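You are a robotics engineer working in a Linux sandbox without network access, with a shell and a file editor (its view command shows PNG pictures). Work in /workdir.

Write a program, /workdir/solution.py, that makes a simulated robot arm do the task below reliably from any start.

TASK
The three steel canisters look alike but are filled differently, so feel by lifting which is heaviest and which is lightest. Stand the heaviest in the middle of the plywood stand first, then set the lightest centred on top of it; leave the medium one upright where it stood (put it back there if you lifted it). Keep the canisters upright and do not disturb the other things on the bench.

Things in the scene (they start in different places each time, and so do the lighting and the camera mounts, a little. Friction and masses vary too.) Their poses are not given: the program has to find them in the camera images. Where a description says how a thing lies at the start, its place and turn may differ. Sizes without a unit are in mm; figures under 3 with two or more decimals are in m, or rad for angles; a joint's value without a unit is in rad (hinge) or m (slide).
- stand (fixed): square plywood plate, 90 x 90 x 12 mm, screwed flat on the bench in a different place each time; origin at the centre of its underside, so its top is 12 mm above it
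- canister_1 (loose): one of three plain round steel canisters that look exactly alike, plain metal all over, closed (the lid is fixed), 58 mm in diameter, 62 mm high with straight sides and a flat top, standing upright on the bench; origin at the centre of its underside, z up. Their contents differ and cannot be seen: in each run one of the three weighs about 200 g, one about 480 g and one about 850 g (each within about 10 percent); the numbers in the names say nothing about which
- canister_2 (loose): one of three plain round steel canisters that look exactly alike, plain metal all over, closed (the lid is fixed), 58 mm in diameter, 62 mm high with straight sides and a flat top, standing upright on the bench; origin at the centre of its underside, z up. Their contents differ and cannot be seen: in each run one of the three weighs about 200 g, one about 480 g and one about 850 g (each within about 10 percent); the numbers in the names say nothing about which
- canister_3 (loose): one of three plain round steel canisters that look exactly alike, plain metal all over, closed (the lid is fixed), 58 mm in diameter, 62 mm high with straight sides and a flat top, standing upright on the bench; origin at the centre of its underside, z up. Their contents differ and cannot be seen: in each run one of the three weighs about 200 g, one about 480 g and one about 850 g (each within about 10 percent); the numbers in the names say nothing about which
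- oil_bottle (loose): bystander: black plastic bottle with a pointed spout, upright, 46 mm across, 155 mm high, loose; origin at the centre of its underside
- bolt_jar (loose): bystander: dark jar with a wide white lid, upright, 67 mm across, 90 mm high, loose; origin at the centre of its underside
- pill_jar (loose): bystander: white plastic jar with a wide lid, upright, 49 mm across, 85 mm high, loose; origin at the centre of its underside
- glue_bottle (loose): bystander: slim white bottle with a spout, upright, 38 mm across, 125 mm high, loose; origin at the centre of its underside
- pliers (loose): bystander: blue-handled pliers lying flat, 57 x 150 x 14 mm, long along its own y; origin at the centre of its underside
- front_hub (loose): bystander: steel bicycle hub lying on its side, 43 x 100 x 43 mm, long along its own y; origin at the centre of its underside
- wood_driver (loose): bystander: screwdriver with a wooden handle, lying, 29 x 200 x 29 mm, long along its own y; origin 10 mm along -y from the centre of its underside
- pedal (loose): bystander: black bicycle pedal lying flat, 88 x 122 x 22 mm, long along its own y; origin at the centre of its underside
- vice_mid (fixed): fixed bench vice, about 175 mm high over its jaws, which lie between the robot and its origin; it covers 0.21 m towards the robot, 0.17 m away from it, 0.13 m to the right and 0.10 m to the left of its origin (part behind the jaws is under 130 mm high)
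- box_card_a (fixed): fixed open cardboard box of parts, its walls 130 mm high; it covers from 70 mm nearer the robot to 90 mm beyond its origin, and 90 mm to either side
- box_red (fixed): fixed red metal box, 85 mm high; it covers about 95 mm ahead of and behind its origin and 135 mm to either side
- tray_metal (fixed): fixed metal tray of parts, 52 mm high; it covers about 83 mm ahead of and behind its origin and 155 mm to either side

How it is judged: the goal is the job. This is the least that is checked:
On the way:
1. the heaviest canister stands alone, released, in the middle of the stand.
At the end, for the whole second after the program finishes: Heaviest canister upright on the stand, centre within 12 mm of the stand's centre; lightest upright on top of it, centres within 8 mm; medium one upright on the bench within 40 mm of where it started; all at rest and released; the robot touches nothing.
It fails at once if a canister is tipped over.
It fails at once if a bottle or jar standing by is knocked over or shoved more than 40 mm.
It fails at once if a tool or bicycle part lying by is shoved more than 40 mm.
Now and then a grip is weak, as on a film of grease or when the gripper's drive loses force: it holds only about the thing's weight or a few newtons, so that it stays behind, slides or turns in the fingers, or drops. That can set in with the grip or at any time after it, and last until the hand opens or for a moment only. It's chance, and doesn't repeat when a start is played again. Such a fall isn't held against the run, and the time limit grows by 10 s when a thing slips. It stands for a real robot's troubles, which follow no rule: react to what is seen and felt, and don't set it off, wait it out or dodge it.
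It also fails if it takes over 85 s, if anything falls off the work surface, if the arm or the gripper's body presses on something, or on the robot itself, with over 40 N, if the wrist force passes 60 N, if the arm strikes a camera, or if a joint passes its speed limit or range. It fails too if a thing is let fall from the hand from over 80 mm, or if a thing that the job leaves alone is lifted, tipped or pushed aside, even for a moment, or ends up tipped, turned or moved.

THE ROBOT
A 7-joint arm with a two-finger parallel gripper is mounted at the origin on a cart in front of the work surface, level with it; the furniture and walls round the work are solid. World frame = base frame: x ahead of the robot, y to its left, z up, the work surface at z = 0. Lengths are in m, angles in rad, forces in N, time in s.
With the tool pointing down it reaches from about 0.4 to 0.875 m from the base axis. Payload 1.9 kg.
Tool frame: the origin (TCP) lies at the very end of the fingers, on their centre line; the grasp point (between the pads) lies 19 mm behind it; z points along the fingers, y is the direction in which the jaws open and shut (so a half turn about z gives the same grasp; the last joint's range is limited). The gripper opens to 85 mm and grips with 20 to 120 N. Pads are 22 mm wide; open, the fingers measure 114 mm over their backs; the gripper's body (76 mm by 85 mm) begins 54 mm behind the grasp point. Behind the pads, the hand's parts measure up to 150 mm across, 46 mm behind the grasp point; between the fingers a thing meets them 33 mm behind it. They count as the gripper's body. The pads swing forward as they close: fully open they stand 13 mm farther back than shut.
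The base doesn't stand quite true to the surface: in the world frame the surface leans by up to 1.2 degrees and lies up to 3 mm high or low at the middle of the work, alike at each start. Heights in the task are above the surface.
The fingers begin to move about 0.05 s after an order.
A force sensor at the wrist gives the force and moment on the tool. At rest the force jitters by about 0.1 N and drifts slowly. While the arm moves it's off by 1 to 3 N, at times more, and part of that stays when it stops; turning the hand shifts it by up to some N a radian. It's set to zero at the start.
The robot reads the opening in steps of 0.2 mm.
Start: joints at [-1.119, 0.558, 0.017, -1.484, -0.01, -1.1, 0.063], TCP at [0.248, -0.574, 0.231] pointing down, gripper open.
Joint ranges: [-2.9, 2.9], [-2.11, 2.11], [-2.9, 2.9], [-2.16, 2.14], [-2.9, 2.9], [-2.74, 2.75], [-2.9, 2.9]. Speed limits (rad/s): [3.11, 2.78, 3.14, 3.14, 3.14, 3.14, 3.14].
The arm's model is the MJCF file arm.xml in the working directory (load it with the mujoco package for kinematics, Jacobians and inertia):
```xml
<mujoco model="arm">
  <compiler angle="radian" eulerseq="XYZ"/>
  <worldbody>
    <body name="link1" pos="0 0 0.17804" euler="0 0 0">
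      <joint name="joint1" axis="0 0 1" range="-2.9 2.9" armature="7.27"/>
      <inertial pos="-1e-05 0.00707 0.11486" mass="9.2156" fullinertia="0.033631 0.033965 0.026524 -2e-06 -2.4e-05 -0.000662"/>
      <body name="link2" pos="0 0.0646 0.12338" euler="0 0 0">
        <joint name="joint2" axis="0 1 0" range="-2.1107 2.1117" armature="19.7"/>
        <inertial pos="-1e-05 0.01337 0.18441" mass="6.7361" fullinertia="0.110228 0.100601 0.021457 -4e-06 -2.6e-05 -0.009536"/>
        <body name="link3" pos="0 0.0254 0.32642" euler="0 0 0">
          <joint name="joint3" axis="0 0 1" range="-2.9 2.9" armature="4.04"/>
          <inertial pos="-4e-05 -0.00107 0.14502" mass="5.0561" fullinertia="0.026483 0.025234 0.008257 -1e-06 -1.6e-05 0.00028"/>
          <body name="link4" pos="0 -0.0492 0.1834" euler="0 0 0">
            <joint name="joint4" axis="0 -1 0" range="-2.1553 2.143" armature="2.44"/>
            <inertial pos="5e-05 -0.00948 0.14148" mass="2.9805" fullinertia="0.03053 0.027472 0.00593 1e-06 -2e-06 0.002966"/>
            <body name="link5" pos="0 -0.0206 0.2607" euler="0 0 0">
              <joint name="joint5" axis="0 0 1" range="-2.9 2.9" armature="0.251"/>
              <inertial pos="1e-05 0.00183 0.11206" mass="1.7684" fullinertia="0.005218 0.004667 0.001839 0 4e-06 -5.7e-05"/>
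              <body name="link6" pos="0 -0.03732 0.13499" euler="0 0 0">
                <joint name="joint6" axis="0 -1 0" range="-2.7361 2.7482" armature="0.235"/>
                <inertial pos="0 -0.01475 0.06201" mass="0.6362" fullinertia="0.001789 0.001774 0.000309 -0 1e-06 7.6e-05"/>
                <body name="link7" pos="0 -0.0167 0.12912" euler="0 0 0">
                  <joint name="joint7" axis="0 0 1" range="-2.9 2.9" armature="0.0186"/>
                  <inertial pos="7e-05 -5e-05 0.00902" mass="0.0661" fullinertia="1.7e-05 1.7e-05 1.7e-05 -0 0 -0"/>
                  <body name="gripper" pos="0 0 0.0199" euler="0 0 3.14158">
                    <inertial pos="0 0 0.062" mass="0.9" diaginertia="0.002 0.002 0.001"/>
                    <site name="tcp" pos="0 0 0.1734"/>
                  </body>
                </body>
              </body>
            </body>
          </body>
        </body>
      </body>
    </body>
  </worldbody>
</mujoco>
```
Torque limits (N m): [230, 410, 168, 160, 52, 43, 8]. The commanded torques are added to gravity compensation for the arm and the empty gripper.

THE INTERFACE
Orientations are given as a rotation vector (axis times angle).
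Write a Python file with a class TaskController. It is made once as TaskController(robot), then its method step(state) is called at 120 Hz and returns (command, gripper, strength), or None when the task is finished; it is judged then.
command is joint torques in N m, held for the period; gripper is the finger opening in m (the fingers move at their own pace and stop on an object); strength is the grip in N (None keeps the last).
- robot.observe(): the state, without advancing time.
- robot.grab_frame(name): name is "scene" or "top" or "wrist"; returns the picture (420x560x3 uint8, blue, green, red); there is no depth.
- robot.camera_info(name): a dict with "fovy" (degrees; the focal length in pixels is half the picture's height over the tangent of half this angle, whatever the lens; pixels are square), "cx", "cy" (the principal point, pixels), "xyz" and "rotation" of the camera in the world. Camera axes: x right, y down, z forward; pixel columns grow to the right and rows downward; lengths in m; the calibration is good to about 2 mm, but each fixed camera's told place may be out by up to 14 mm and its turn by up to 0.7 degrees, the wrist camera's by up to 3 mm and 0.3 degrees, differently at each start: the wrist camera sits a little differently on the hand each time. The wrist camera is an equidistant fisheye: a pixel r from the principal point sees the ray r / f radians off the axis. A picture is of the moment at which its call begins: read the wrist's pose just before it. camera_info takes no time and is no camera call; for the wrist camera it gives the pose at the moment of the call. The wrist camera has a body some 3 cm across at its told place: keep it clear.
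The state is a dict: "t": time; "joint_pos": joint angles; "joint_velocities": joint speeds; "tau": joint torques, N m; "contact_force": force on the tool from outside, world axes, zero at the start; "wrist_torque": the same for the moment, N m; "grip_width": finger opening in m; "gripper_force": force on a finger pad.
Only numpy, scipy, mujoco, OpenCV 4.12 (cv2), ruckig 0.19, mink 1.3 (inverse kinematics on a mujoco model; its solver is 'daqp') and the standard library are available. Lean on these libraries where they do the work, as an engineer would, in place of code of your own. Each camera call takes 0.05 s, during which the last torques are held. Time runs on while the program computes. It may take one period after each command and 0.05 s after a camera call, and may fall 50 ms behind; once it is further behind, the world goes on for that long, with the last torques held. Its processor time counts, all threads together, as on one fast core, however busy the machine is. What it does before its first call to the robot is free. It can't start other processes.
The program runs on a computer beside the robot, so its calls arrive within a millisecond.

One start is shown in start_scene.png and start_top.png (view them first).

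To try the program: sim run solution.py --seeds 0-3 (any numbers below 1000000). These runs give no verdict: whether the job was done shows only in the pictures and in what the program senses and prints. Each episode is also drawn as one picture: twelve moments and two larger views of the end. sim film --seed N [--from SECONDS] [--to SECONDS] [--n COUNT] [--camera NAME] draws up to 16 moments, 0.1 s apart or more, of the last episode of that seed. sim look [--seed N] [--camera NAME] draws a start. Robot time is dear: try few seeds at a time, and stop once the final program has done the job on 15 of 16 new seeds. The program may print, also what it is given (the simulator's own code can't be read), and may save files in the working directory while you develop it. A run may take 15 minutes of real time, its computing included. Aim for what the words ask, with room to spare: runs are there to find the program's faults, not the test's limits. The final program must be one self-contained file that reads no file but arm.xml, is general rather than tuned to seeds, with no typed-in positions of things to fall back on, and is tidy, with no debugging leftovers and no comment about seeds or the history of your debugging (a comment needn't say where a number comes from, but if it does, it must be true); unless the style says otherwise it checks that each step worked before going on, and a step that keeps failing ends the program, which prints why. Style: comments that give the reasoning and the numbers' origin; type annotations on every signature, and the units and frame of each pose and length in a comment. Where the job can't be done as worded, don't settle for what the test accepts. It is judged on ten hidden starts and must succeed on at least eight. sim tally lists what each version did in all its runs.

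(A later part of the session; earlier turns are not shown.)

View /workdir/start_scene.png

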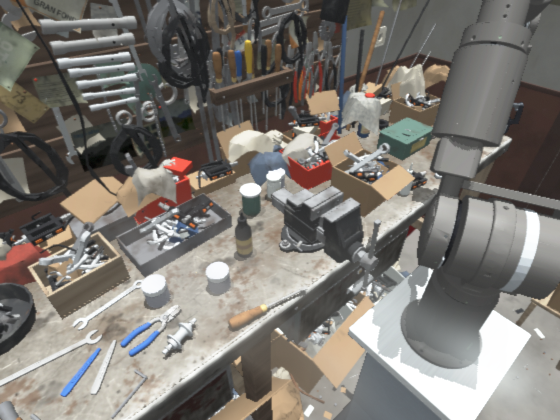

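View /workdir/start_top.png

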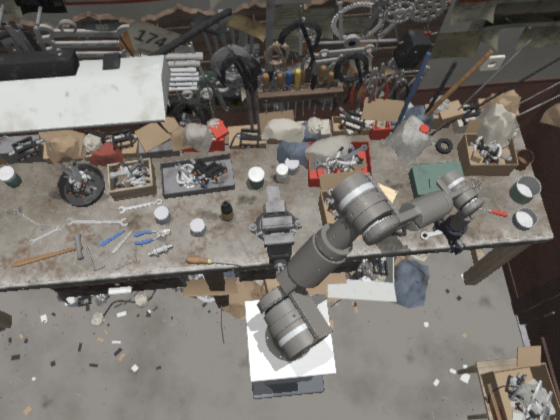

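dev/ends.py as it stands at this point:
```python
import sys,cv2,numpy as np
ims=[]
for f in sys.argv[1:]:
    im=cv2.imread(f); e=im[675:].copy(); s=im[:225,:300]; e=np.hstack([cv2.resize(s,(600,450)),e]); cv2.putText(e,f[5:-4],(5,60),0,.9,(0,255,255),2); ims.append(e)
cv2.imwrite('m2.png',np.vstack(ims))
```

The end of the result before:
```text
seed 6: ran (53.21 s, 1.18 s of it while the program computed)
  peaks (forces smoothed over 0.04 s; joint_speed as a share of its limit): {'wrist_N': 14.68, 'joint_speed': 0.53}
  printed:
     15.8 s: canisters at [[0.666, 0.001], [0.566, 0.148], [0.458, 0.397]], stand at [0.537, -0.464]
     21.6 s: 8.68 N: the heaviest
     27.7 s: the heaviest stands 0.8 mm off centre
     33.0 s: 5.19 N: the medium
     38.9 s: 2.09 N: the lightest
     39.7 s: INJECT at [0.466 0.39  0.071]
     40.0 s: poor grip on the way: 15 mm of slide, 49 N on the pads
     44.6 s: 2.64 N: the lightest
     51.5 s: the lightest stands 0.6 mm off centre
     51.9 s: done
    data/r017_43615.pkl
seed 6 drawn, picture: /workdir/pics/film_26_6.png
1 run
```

```bash
cd /workdir; md5sum solution.py; sim run solution.py --seeds 200-203 | tee v1.txt; python3 dev/ends.py $(grep -o 'pics/film.*png' v1.txt)
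```

View /workdir/m2.png

```text
0e936348d3507a8044116e0317a03127  solution.py
seed 200: ran (35.68 s, 1.27 s of it while the program computed)
  peaks (forces smoothed over 0.04 s; joint_speed as a share of its limit): {'wrist_N': 21.06, 'joint_speed': 0.53}
  printed:
     15.8 s: canisters at [[0.669, -0.053], [0.546, 0.351], [0.405, 0.243]], stand at [0.555, 0.15]
     21.7 s: 8.41 N: the heaviest
     26.6 s: the heaviest stands 1.4 mm off centre
     29.8 s: 2.42 N: the lightest
     33.9 s: the lightest stands 0.8 mm off centre
     34.4 s: done
seed 201: ran (47.23 s, 1.27 s of it while the program computed)
  peaks (forces smoothed over 0.04 s; joint_speed as a share of its limit): {'wrist_N': 15.4, 'joint_speed': 0.53}
  printed:
     15.8 s: canisters at [[0.509, -0.451], [0.421, 0.332], [0.553, 0.099]], stand at [0.516, 0.273]
     21.2 s: 5.07 N: the medium
     27.6 s: 1.99 N: the lightest
     33.4 s: 8.56 N: the heaviest
     37.3 s: the heaviest stands 0.6 mm off centre
     41.2 s: 2.15 N: the lightest
     45.5 s: the lightest stands 0.7 mm off centre
     45.9 s: done
seed 202: ran (44.59 s, 1.32 s of it while the program computed)
  peaks (forces smoothed over 0.04 s; joint_speed as a share of its limit): {'wrist_N': 27.04, 'joint_speed': 0.53}
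  printed:
     15.8 s: canisters at [[0.525, -0.473], [0.462, 0.176], [0.397, 0.289]], stand at [0.69, 0.001]
     21.2 s: 4.96 N: the medium
     28.5 s: 9.07 N: the heaviest
     33.5 s: the heaviest stands 1.0 mm off centre
     37.6 s: 2.60 N: the lightest
     42.9 s: the lightest stands 1.0 mm off centre
     43.3 s: done
seed 203: ran (42.67 s, 1.37 s of it while the program computed)
  peaks (forces smoothed over 0.04 s; joint_speed as a share of its limit): {'wrist_N': 17.8, 'joint_speed': 0.53}
  printed:
     15.8 s: canisters at [[0.716, -0.02], [0.514, 0.419], [0.42, 0.31]], stand at [0.49, 0.214]
     21.8 s: 2.34 N: the lightest
     28.0 s: 8.62 N: the heaviest
     31.7 s: the heaviest stands 0.5 mm off centre
     36.0 s: 2.05 N: the lightest
     40.9 s: the lightest stands 0.6 mm off centre
     41.4 s: done
seed 200 drawn, picture: /workdir/pics/film_30_200.png
seed 201 drawn, picture: /workdir/pics/film_30_201.png
seed 202 drawn, picture: /workdir/pics/film_30_202.png
seed 203 drawn, picture: /workdir/pics/film_30_203.png
4 run
```

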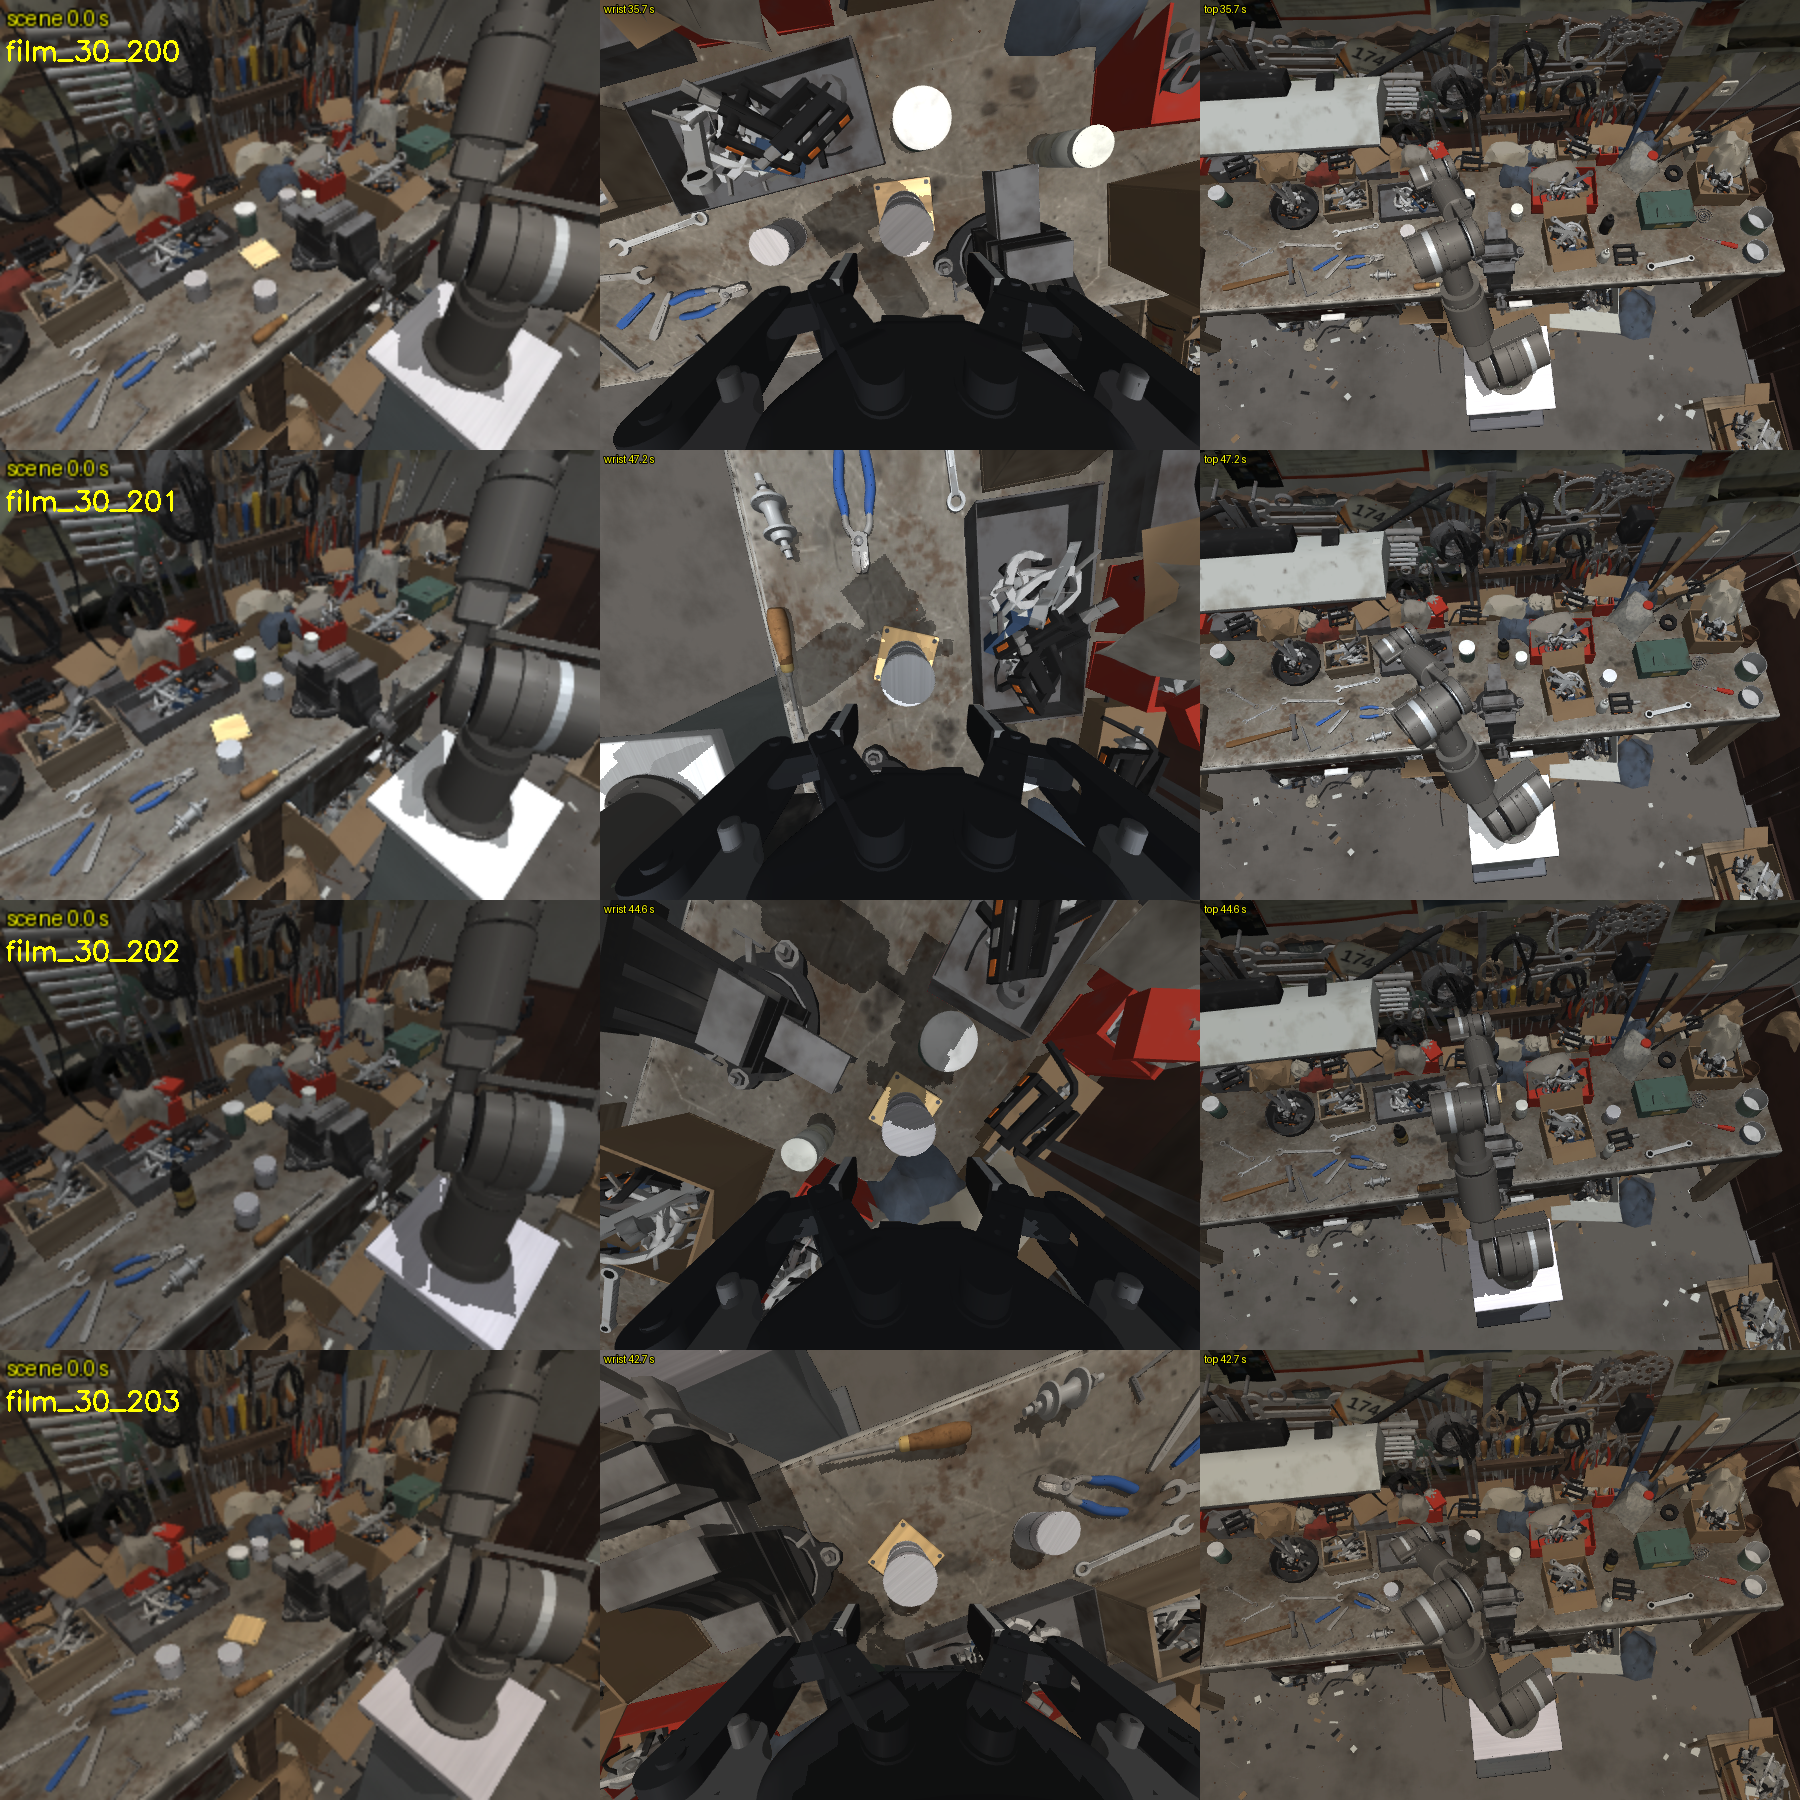

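```bash
cd /workdir; sim run solution.py --seeds 204-207 | tee v2.txt; python3 dev/ends.py $(grep -o 'pics/film.*png' v2.txt)
```

View /workdir/m2.png

```text
seed 204: ran (48.3 s, 1.3 s of it while the program computed)
  peaks (forces smoothed over 0.04 s; joint_speed as a share of its limit): {'wrist_N': 12.8, 'joint_speed': 0.55}
  printed:
     15.8 s: canisters at [[0.703, 0.058], [0.529, 0.299], [0.444, 0.405]], stand at [0.6, 0.079]
     21.9 s: 2.33 N: the lightest
     27.8 s: 5.01 N: the medium
     32.8 s: 8.08 N: the heaviest
     38.0 s: the heaviest stands 2.0 mm off centre
     42.5 s: 2.36 N: the lightest
     46.6 s: the lightest stands 1.4 mm off centre
     47.0 s: done
seed 205: ran (50.38 s, 1.27 s of it while the program computed)
  peaks (forces smoothed over 0.04 s; joint_speed as a share of its limit): {'wrist_N': 18.3, 'joint_speed': 0.53}
  printed:
     15.8 s: canisters at [[0.678, 0.008], [0.525, -0.422], [0.547, 0.159]], stand at [0.473, 0.349]
     22.3 s: 5.05 N: the medium
     29.1 s: 2.35 N: the lightest
     35.1 s: 8.98 N: the heaviest
     39.7 s: the heaviest stands 0.9 mm off centre
     43.7 s: 2.18 N: the lightest
     48.6 s: the lightest stands 0.4 mm off centre
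     49.1 s: done
seed 206: ran (42.93 s, 1.43 s of it while the program computed)
  peaks (forces smoothed over 0.04 s; joint_speed as a share of its limit): {'wrist_N': 17.99, 'joint_speed': 0.53}
  printed:
     15.8 s: canisters at [[0.522, 0.433], [0.537, 0.305], [0.492, 0.202]], stand at [0.643, 0.029]
     22.1 s: 4.42 N: the medium
     27.6 s: 8.68 N: the heaviest
     32.4 s: the heaviest stands 0.5 mm off centre
     36.6 s: 2.06 N: the lightest
     41.2 s: the lightest stands 2.4 mm off centre
     41.6 s: done
seed 207: ran (46.8 s, 1.24 s of it while the program computed)
  peaks (forces smoothed over 0.04 s; joint_speed as a share of its limit): {'wrist_N': 16.47, 'joint_speed': 0.53}
  printed:
     15.8 s: canisters at [[0.439, -0.539], [0.477, 0.177], [0.4, 0.328]], stand at [0.682, -0.059]
     21.4 s: 2.22 N: the lightest
     28.9 s: 9.33 N: the heaviest
     33.8 s: the heaviest stands 0.8 mm off centre
     39.0 s: 2.48 N: the lightest
     45.1 s: the lightest stands 0.8 mm off centre
     45.5 s: done
seed 204 drawn, picture: /workdir/pics/film_34_204.png
seed 205 drawn, picture: /workdir/pics/film_34_205.png
seed 206 drawn, picture: /workdir/pics/film_34_206.png
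seed 207 drawn, picture: /workdir/pics/film_34_207.png
4 run
```

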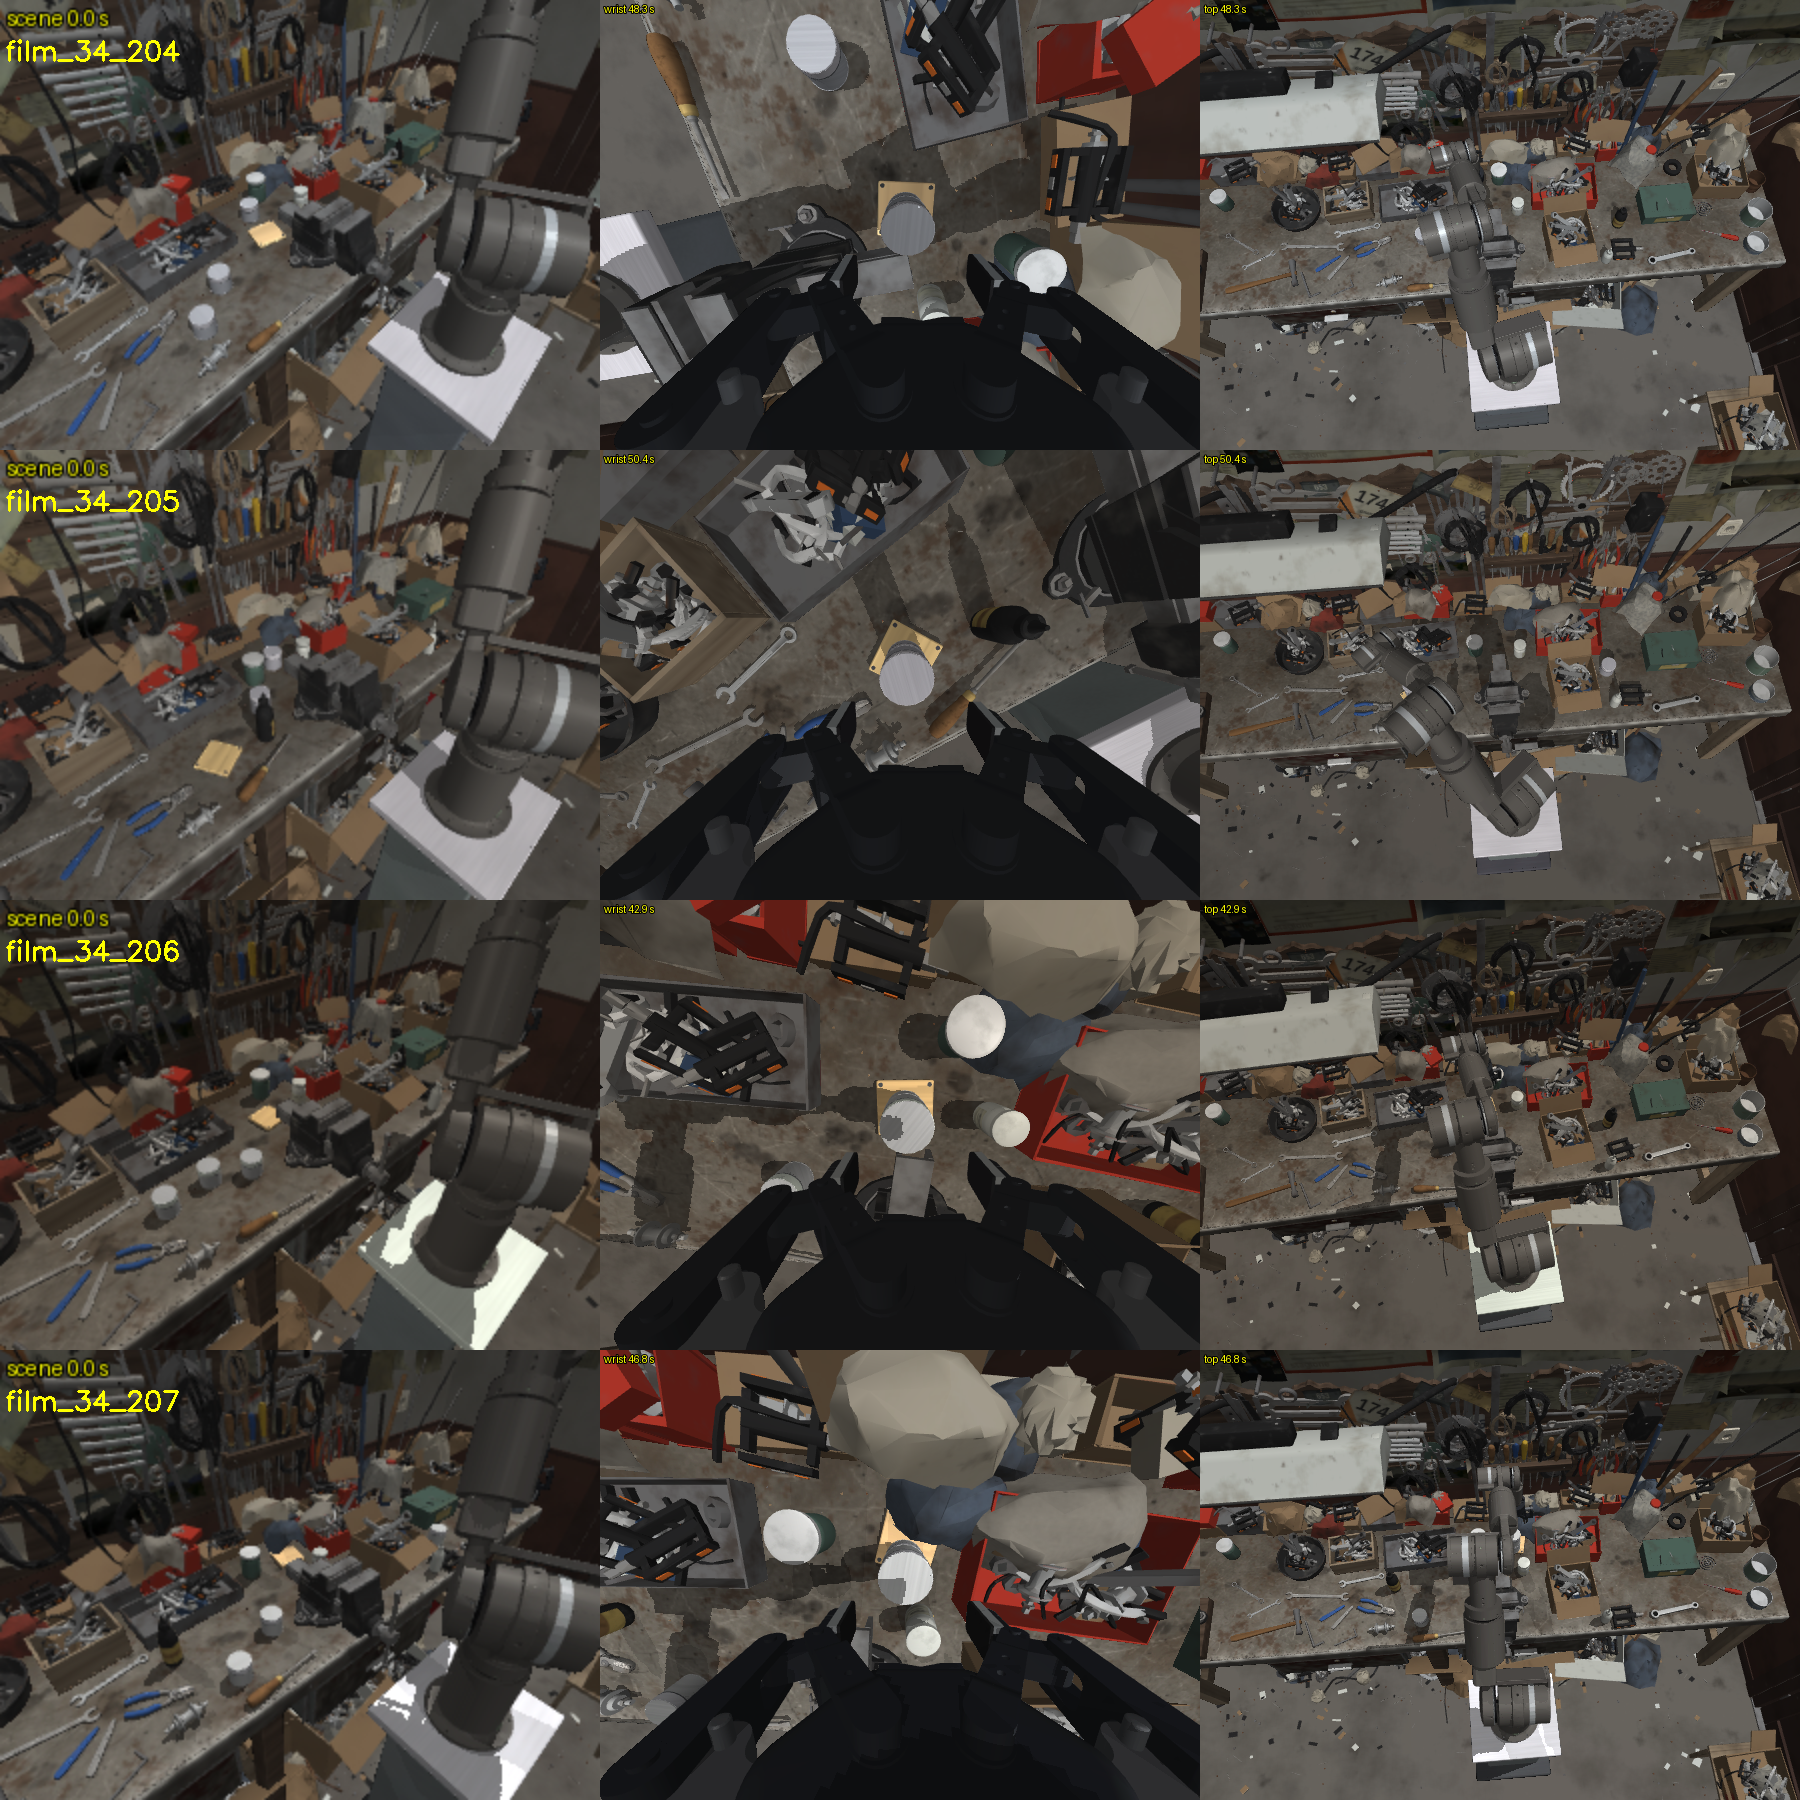

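```bash
cd /workdir; sim run solution.py --seeds 208-211 | tee v3.txt; python3 dev/ends.py $(grep -o 'pics/film.*png' v3.txt)
```

View /workdir/m2.png

```text
seed 208: ran (46.89 s, 1.13 s of it while the program computed)
  peaks (forces smoothed over 0.04 s; joint_speed as a share of its limit): {'wrist_N': 19.33, 'joint_speed': 0.53}
  printed:
     15.8 s: canisters at [[0.662, -0.04], [0.521, -0.463], [0.511, 0.481]], stand at [0.503, 0.298]
     21.0 s: 2.23 N: the lightest
     27.8 s: 9.07 N: the heaviest
     32.7 s: the heaviest stands 1.7 mm off centre
     38.3 s: 2.26 N: the lightest
     45.2 s: the lightest stands 0.6 mm off centre
     45.6 s: done
seed 209: ran (46.78 s, 1.15 s of it while the program computed)
  peaks (forces smoothed over 0.04 s; joint_speed as a share of its limit): {'wrist_N': 17.95, 'joint_speed': 0.53}
  printed:
     15.8 s: canisters at [[0.375, 0.333], [0.467, 0.387], [0.352, -0.416]], stand at [0.455, 0.236]
     21.6 s: 2.44 N: the lightest
     29.2 s: 8.65 N: the heaviest
     33.0 s: the heaviest stands 1.1 mm off centre
     38.4 s: 2.02 N: the lightest
     45.0 s: the lightest stands 0.5 mm off centre
     45.5 s: done
seed 210: ran (40.79 s, 1.2 s of it while the program computed)
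  peaks (forces smoothed over 0.04 s; joint_speed as a share of its limit): {'wrist_N': 17.18, 'joint_speed': 0.53}
  printed:
     15.8 s: canisters at [[0.678, -0.059], [0.414, 0.273], [0.523, 0.416]], stand at [0.562, 0.218]
     21.5 s: 8.80 N: the heaviest
     26.5 s: the heaviest stands 1.3 mm off centre
     30.0 s: 4.96 N: the medium
     34.9 s: 2.01 N: the lightest
     39.1 s: the lightest stands 0.8 mm off centre
     39.5 s: done
seed 211: ran (42.56 s, 1.49 s of it while the program computed)
  peaks (forces smoothed over 0.04 s; joint_speed as a share of its limit): {'wrist_N': 14.95, 'joint_speed': 0.53}
  printed:
     15.8 s: canisters at [[0.681, -0.024], [0.498, -0.449], [0.551, 0.207]], stand at [0.41, 0.207]
     21.4 s: 5.44 N: the medium
     28.4 s: 9.08 N: the heaviest
     33.3 s: the heaviest stands 0.2 mm off centre
     36.8 s: 2.43 N: the lightest
     40.8 s: the lightest stands 0.4 mm off centre
     41.3 s: done
seed 208 drawn, picture: /workdir/pics/film_38_208.png
seed 209 drawn, picture: /workdir/pics/film_38_209.png
seed 210 drawn, picture: /workdir/pics/film_38_210.png
seed 211 drawn, picture: /workdir/pics/film_38_211.png
4 run
```

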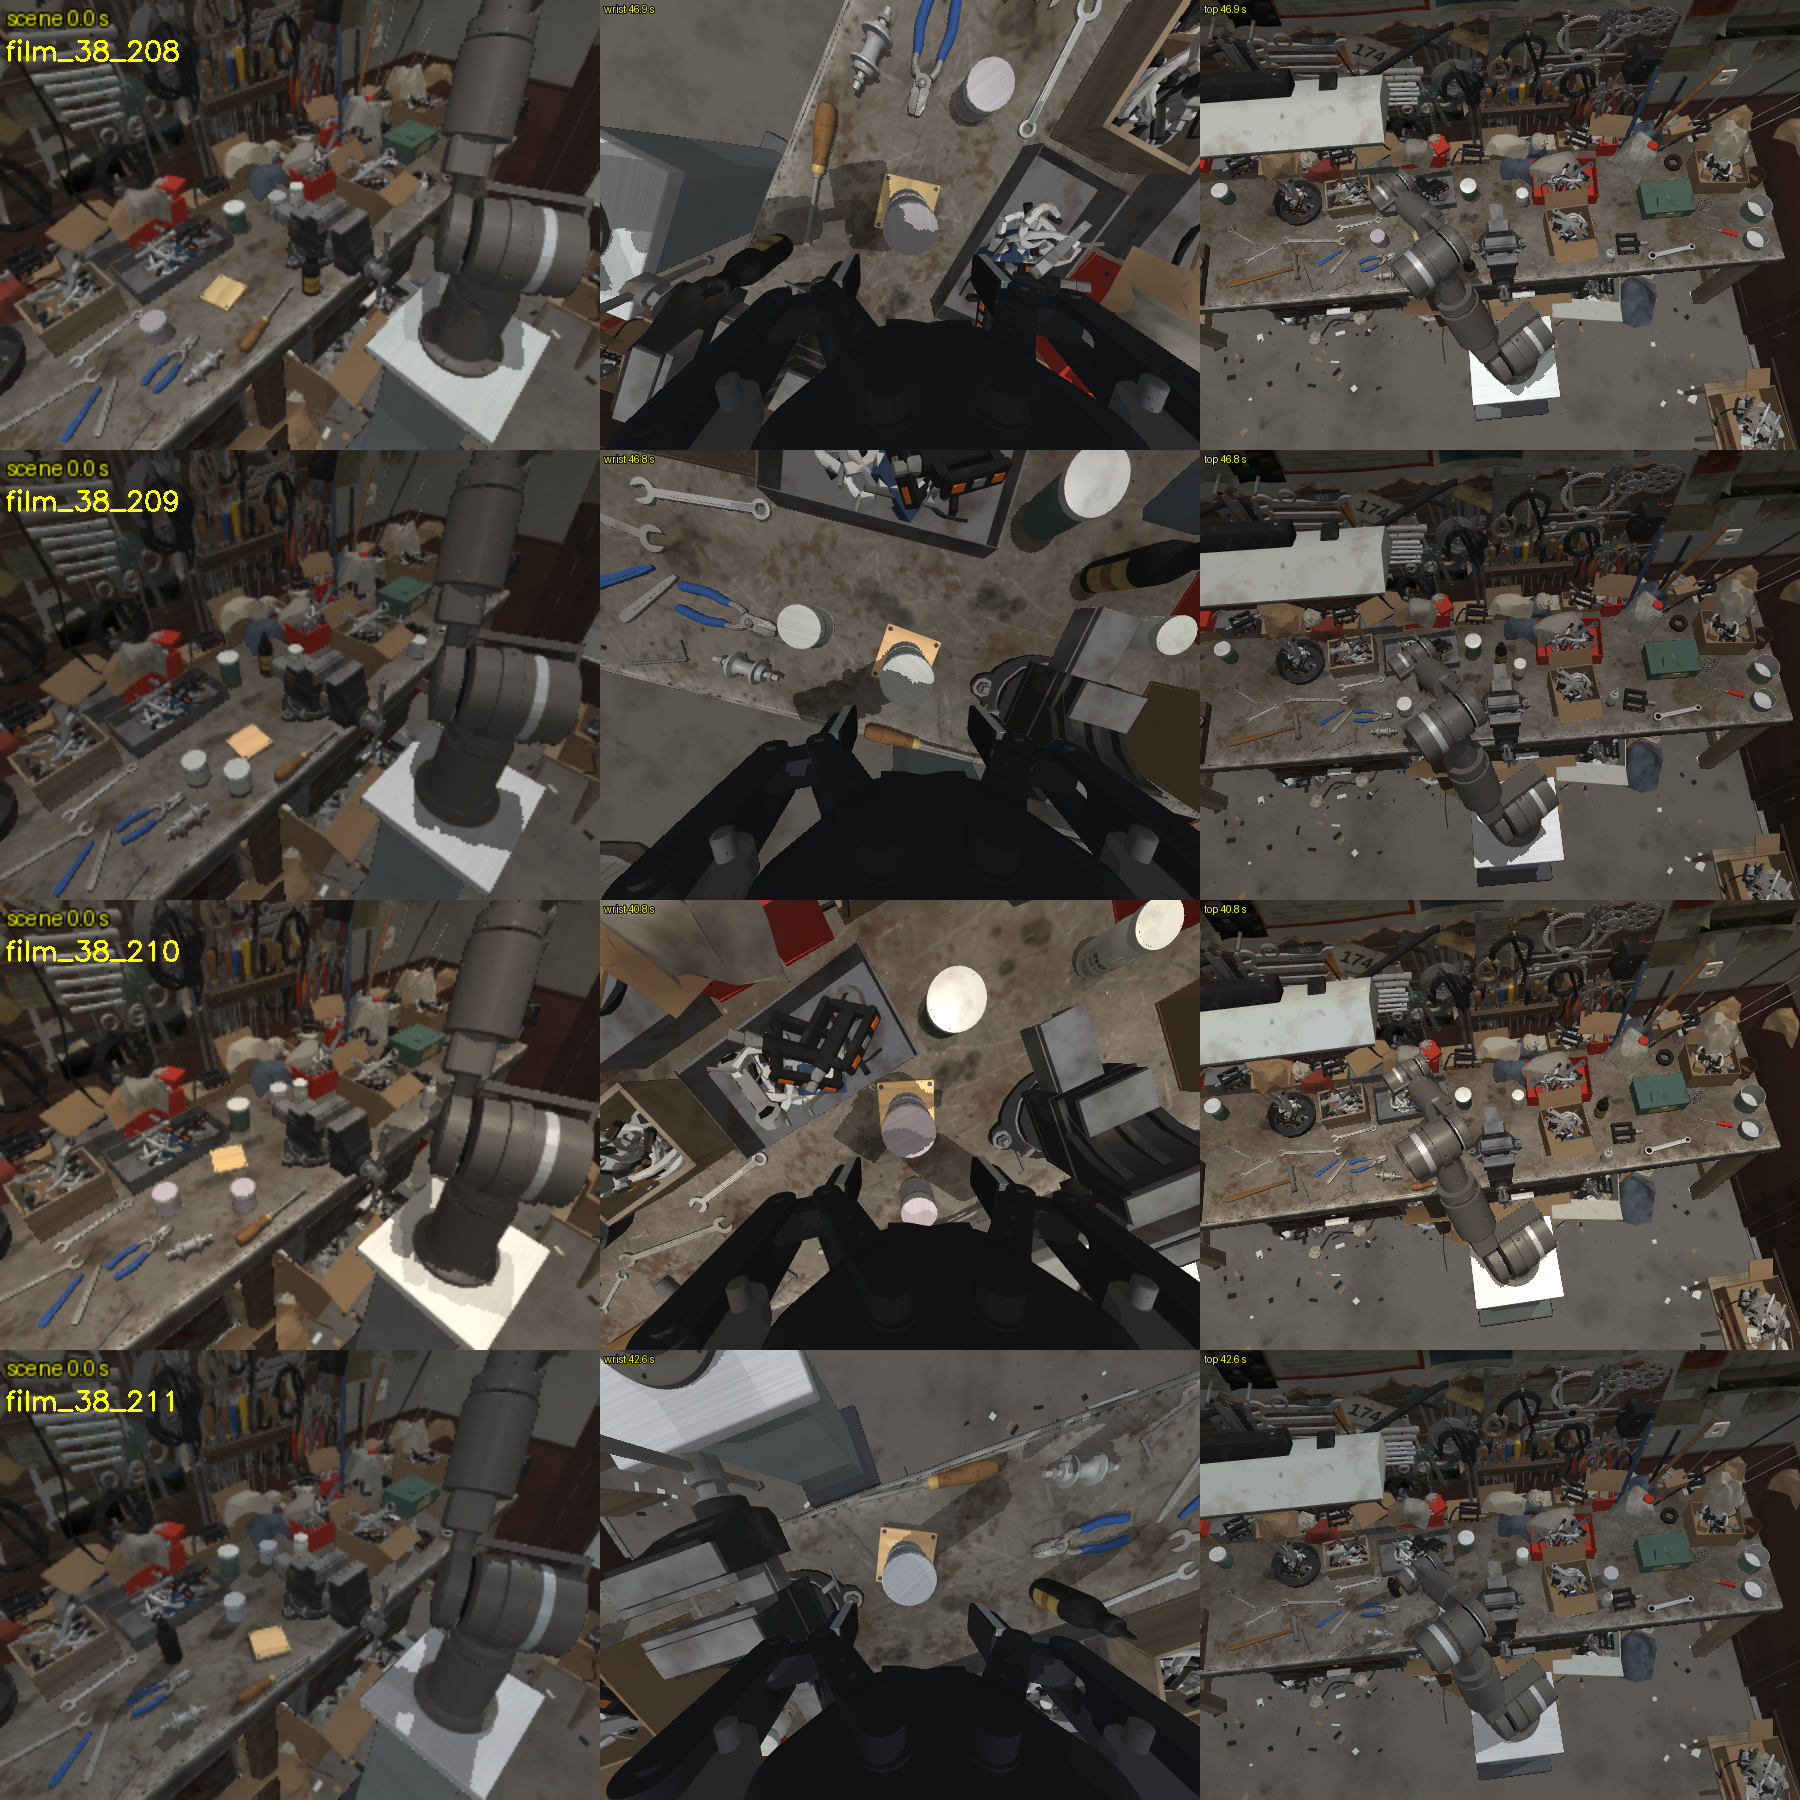

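```bash
cd /workdir; sim run solution.py --seeds 212-215 | tee v4.txt; python3 dev/ends.py $(grep -o 'pics/film.*png' v4.txt)
```

View /workdir/m2.png

```text
seed 212: ran (57.22 s, 2.88 s of it while the program computed)
  peaks (forces smoothed over 0.04 s; joint_speed as a share of its limit): {'wrist_N': 13.61, 'joint_speed': 0.53}
  printed:
     15.8 s: found 3 canisters and no stand
     25.7 s: canisters at [[0.53, 0.405], [0.594, 0.093], [0.52, -0.433]], stand at [0.505, 0.228]
     31.8 s: 2.21 N: the lightest
     37.7 s: 8.17 N: the heaviest
     42.1 s: the heaviest stands 1.0 mm off centre
     45.4 s: 2.05 N: the lightest
     46.2 s: poor grip on the way: 1 mm of slide, 48 N on the pads
     51.3 s: 2.29 N: the lightest
     55.5 s: the lightest stands 1.0 mm off centre
     55.9 s: done
seed 213: ran (57.17 s, 1.17 s of it while the program computed)
  peaks (forces smoothed over 0.04 s; joint_speed as a share of its limit): {'wrist_N': 17.44, 'joint_speed': 0.53}
  printed:
     15.8 s: canisters at [[0.522, -0.451], [0.569, 0.113], [0.428, 0.382]], stand at [0.716, 0.05]
     21.1 s: 5.08 N: the medium
     28.1 s: 2.52 N: the lightest
     34.6 s: poor grip on lifting: 1 mm of slide, 4 N on the pads
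     41.1 s: 8.99 N: the heaviest
     46.9 s: the heaviest stands 1.3 mm off centre
     51.2 s: 2.26 N: the lightest
     55.4 s: the lightest stands 0.4 mm off centre
     55.9 s: done
seed 214: ran (48.27 s, 1.32 s of it while the program computed)
  peaks (forces smoothed over 0.04 s; joint_speed as a share of its limit): {'wrist_N': 15.84, 'joint_speed': 0.53}
  printed:
     15.8 s: canisters at [[0.681, 0.023], [0.441, 0.369], [0.536, 0.152]], stand at [0.528, -0.436]
     21.7 s: 4.56 N: the medium
     27.7 s: 9.18 N: the heaviest
     34.2 s: the heaviest stands 1.5 mm off centre
     39.7 s: 2.37 N: the lightest
     46.5 s: the lightest stands 0.9 mm off centre
     47.0 s: done
seed 215: ran (56.6 s, 1.36 s of it while the program computed)
  peaks (forces smoothed over 0.04 s; joint_speed as a share of its limit): {'wrist_N': 15.01, 'joint_speed': 0.54}
  printed:
     15.8 s: canisters at [[0.486, -0.422], [0.672, -0.001], [0.64, 0.1]], stand at [0.488, 0.274]
     22.4 s: 4.86 N: the medium
     29.3 s: 2.27 N: the lightest
     35.7 s: 8.22 N: the heaviest
     40.1 s: the heaviest stands 1.6 mm off centre
     44.5 s: 2.16 N: the lightest
     45.1 s: poor grip on the way: 5 mm of slide, 75 N on the pads
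     50.0 s: 2.53 N: the lightest
     54.9 s: the lightest stands 1.6 mm off centre
     55.3 s: done
seed 212 drawn, picture: /workdir/pics/film_42_212.png
seed 213 drawn, picture: /workdir/pics/film_42_213.png
seed 214 drawn, picture: /workdir/pics/film_42_214.png
seed 215 drawn, picture: /workdir/pics/film_42_215.png
4 run
```

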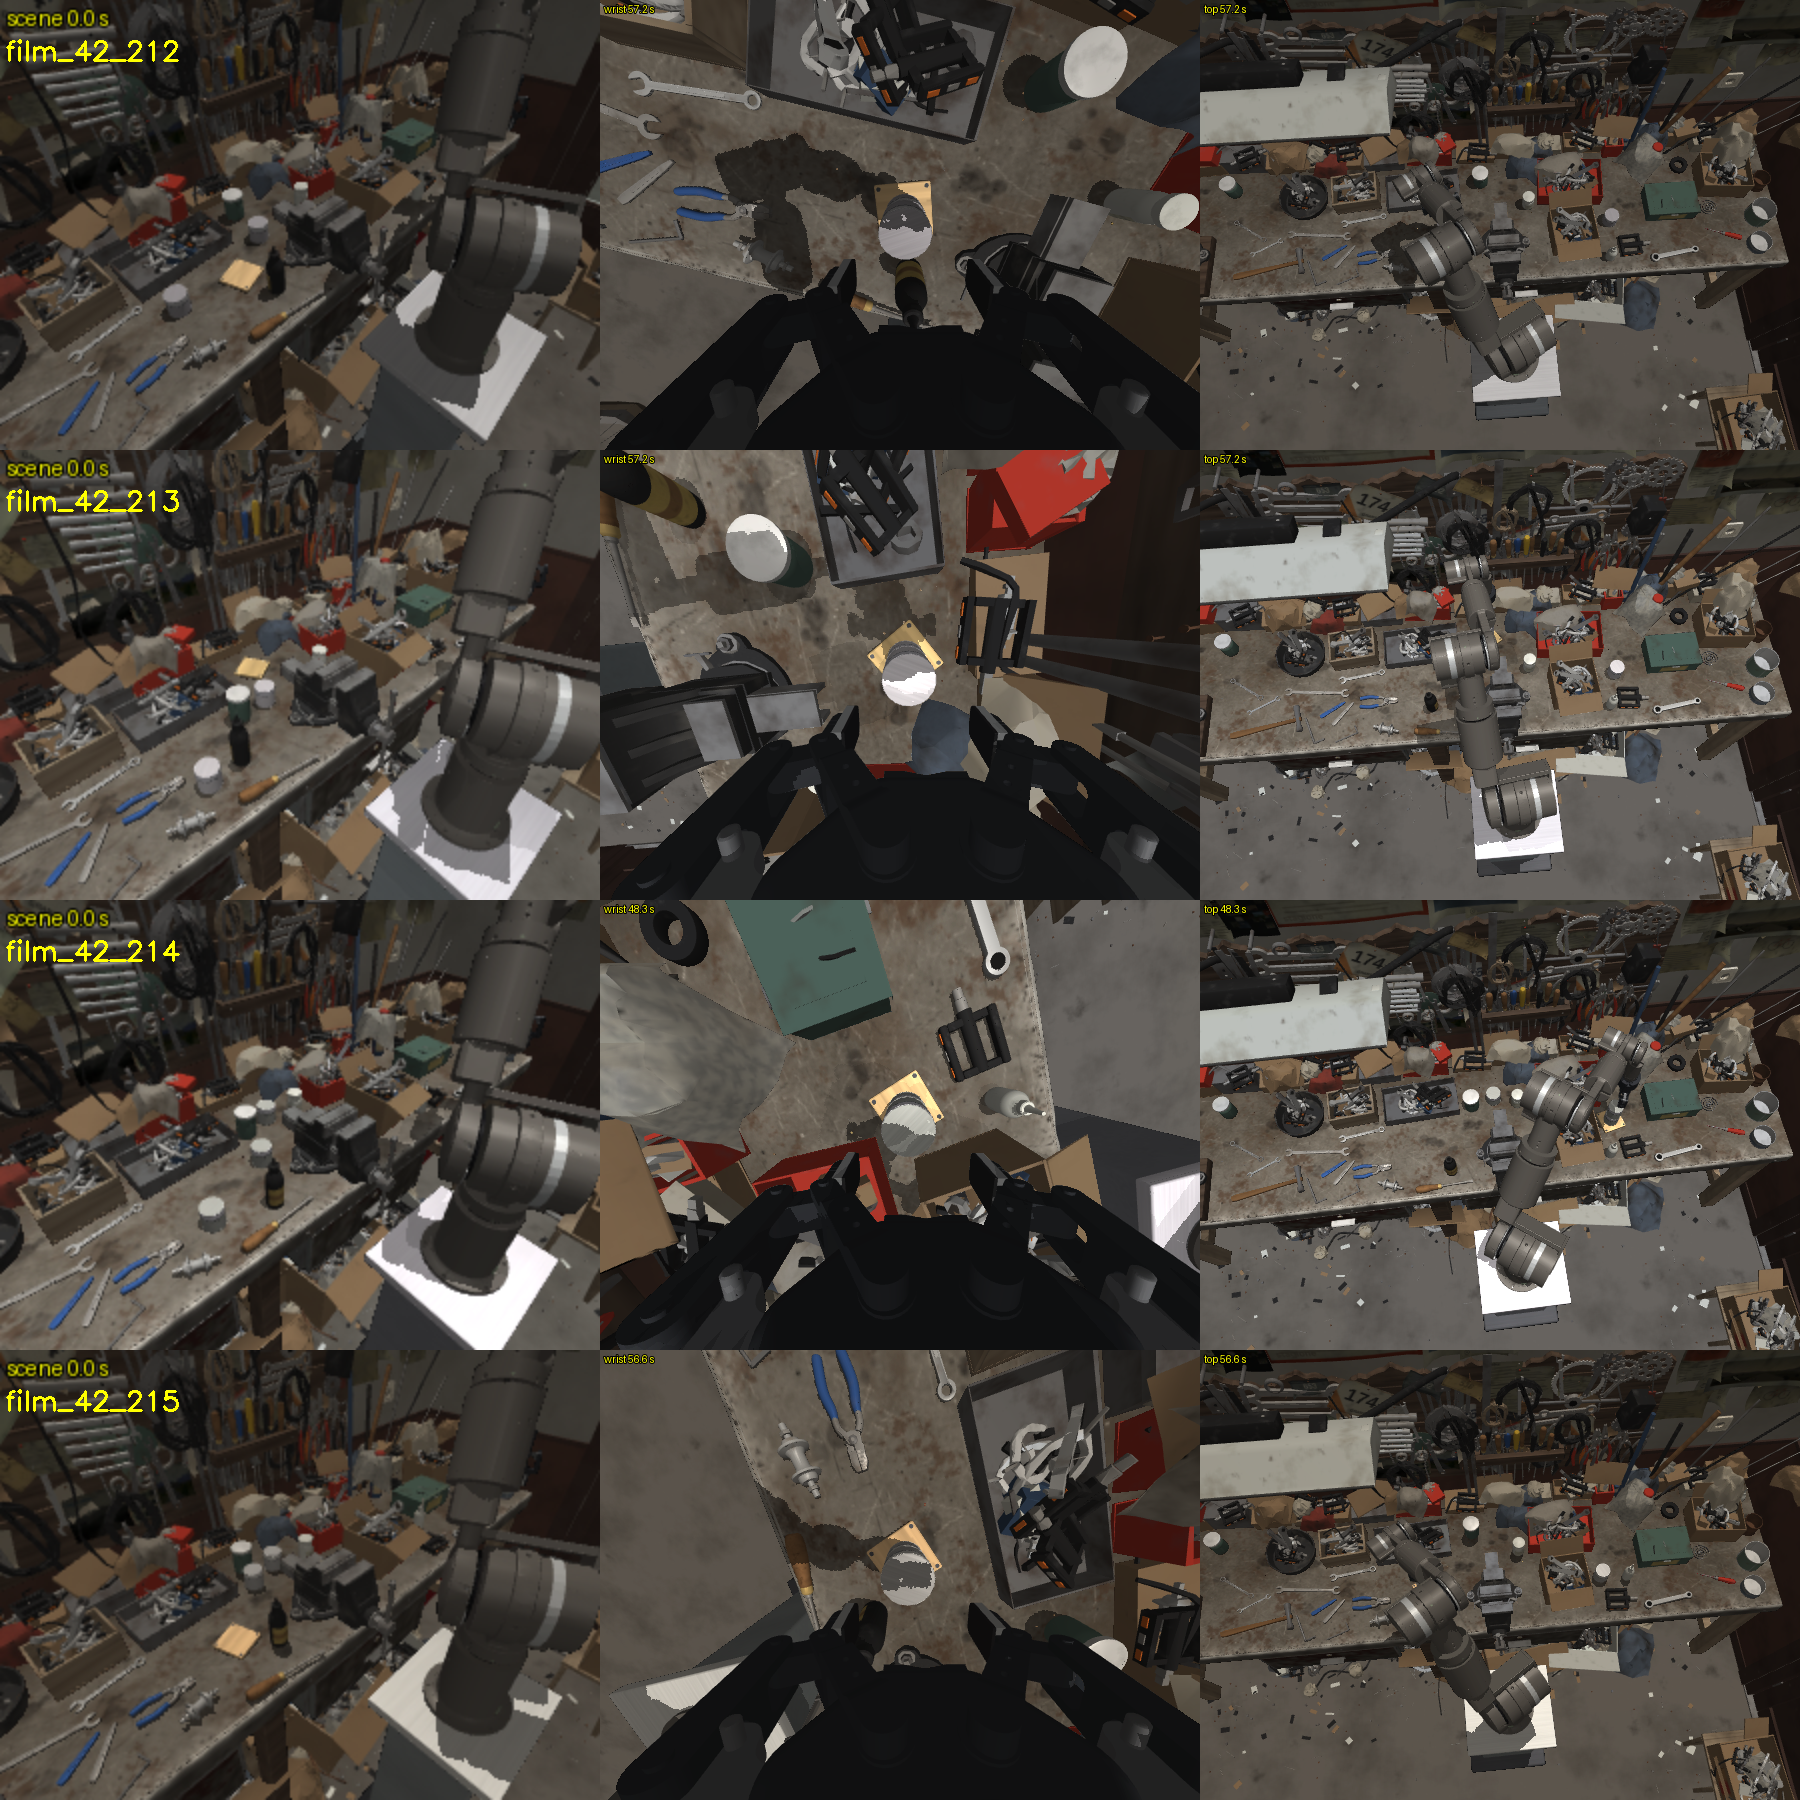

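```bash
cd /workdir; md5sum solution.py; grep -n -i "dbg\|seed\|pickle\|open(" solution.py; python3 - <<'EOF'
import ast,re
s=open('solution.py').read(); t=ast.parse(s)
for n in ast.walk(t):
    if isinstance(n,ast.FunctionDef) and (n.returns is None or any(a.annotation is None and a.arg!='self' for a in n.args.args)): print('unannotated',n.name)
names=[a.asname or a.name for n in t.body if isinstance(n,(ast.Import,ast.ImportFrom)) for a in n.names]+[n.name for n in ast.walk(t) if isinstance(n,ast.FunctionDef)]+re.findall(r'\b[A-Z][A-Z_]{3,}\b',s)
print('used once:',{x for x in names if len(re.findall(r'\b'+x+r'\b',s))<2})
EOF
sim tally | tail -40; rm -rf data dev m*.png v?.txt __pycache__; ls
```

```text
0e936348d3507a8044116e0317a03127  solution.py
used once: {'annotations', 'INTER_LINEAR', '__matmul__'}
versions 1-6: 9 runs
version 7, dev/run.py: 4 runs, on seeds 3-6; peak wrist force 18 N, highest fall 3 mm, largest shift of a thing to be left alone 866 mm
version 8, dev/i1.py: 1 runs, on seeds 6; peak wrist force 38 N, highest fall 2 mm, largest shift of a thing to be left alone 2 mm
version 9, dev/i2.py: 1 runs, on seeds 1; peak wrist force 62 N, highest fall 10 mm, largest shift of a thing to be left alone 92 mm
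version 10, dev/i1.py: 1 runs, on seeds 6; peak wrist force 16 N, highest fall 5 mm, largest shift of a thing to be left alone 866 mm
version 11, dev/i2.py: 1 runs, on seeds 1; peak wrist force 17 N, highest fall 39 mm, largest shift of a thing to be left alone 746 mm
version 12, solution.py: 4 runs, on seeds 100-103; peak wrist force 43 N, highest fall 5 mm, largest shift of a thing to be left alone 747 mm
version 13, dev/sv.py: 1 runs, on seeds 102; peak wrist force 2 N, highest fall 0 mm, largest shift of a thing to be left alone 0 mm
version 14, dev/run.py: 1 runs, on seeds 102; peak wrist force 14 N, highest fall 5 mm, largest shift of a thing to be left alone 414 mm
version 15, dev/i1.py: 1 runs, on seeds 102; peak wrist force 14 N, highest fall 618 mm, largest shift of a thing to be left alone 874 mm
version 16, dev/i2.py: 1 runs, on seeds 101; peak wrist force 18 N, highest fall 5 mm, largest shift of a thing to be left alone 740 mm
version 17, dev/i2.py: 1 runs, on seeds 6; peak wrist force 15 N, highest fall 7 mm, largest shift of a thing to be left alone 868 mm
version 18, solution.py as it stands: 16 runs, on seeds 200-215; peak wrist force 27 N, highest fall 5 mm, largest shift of a thing to be left alone 812 mm
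arm.xml
pics
solution.py
start_scene.png
start_top.png
```

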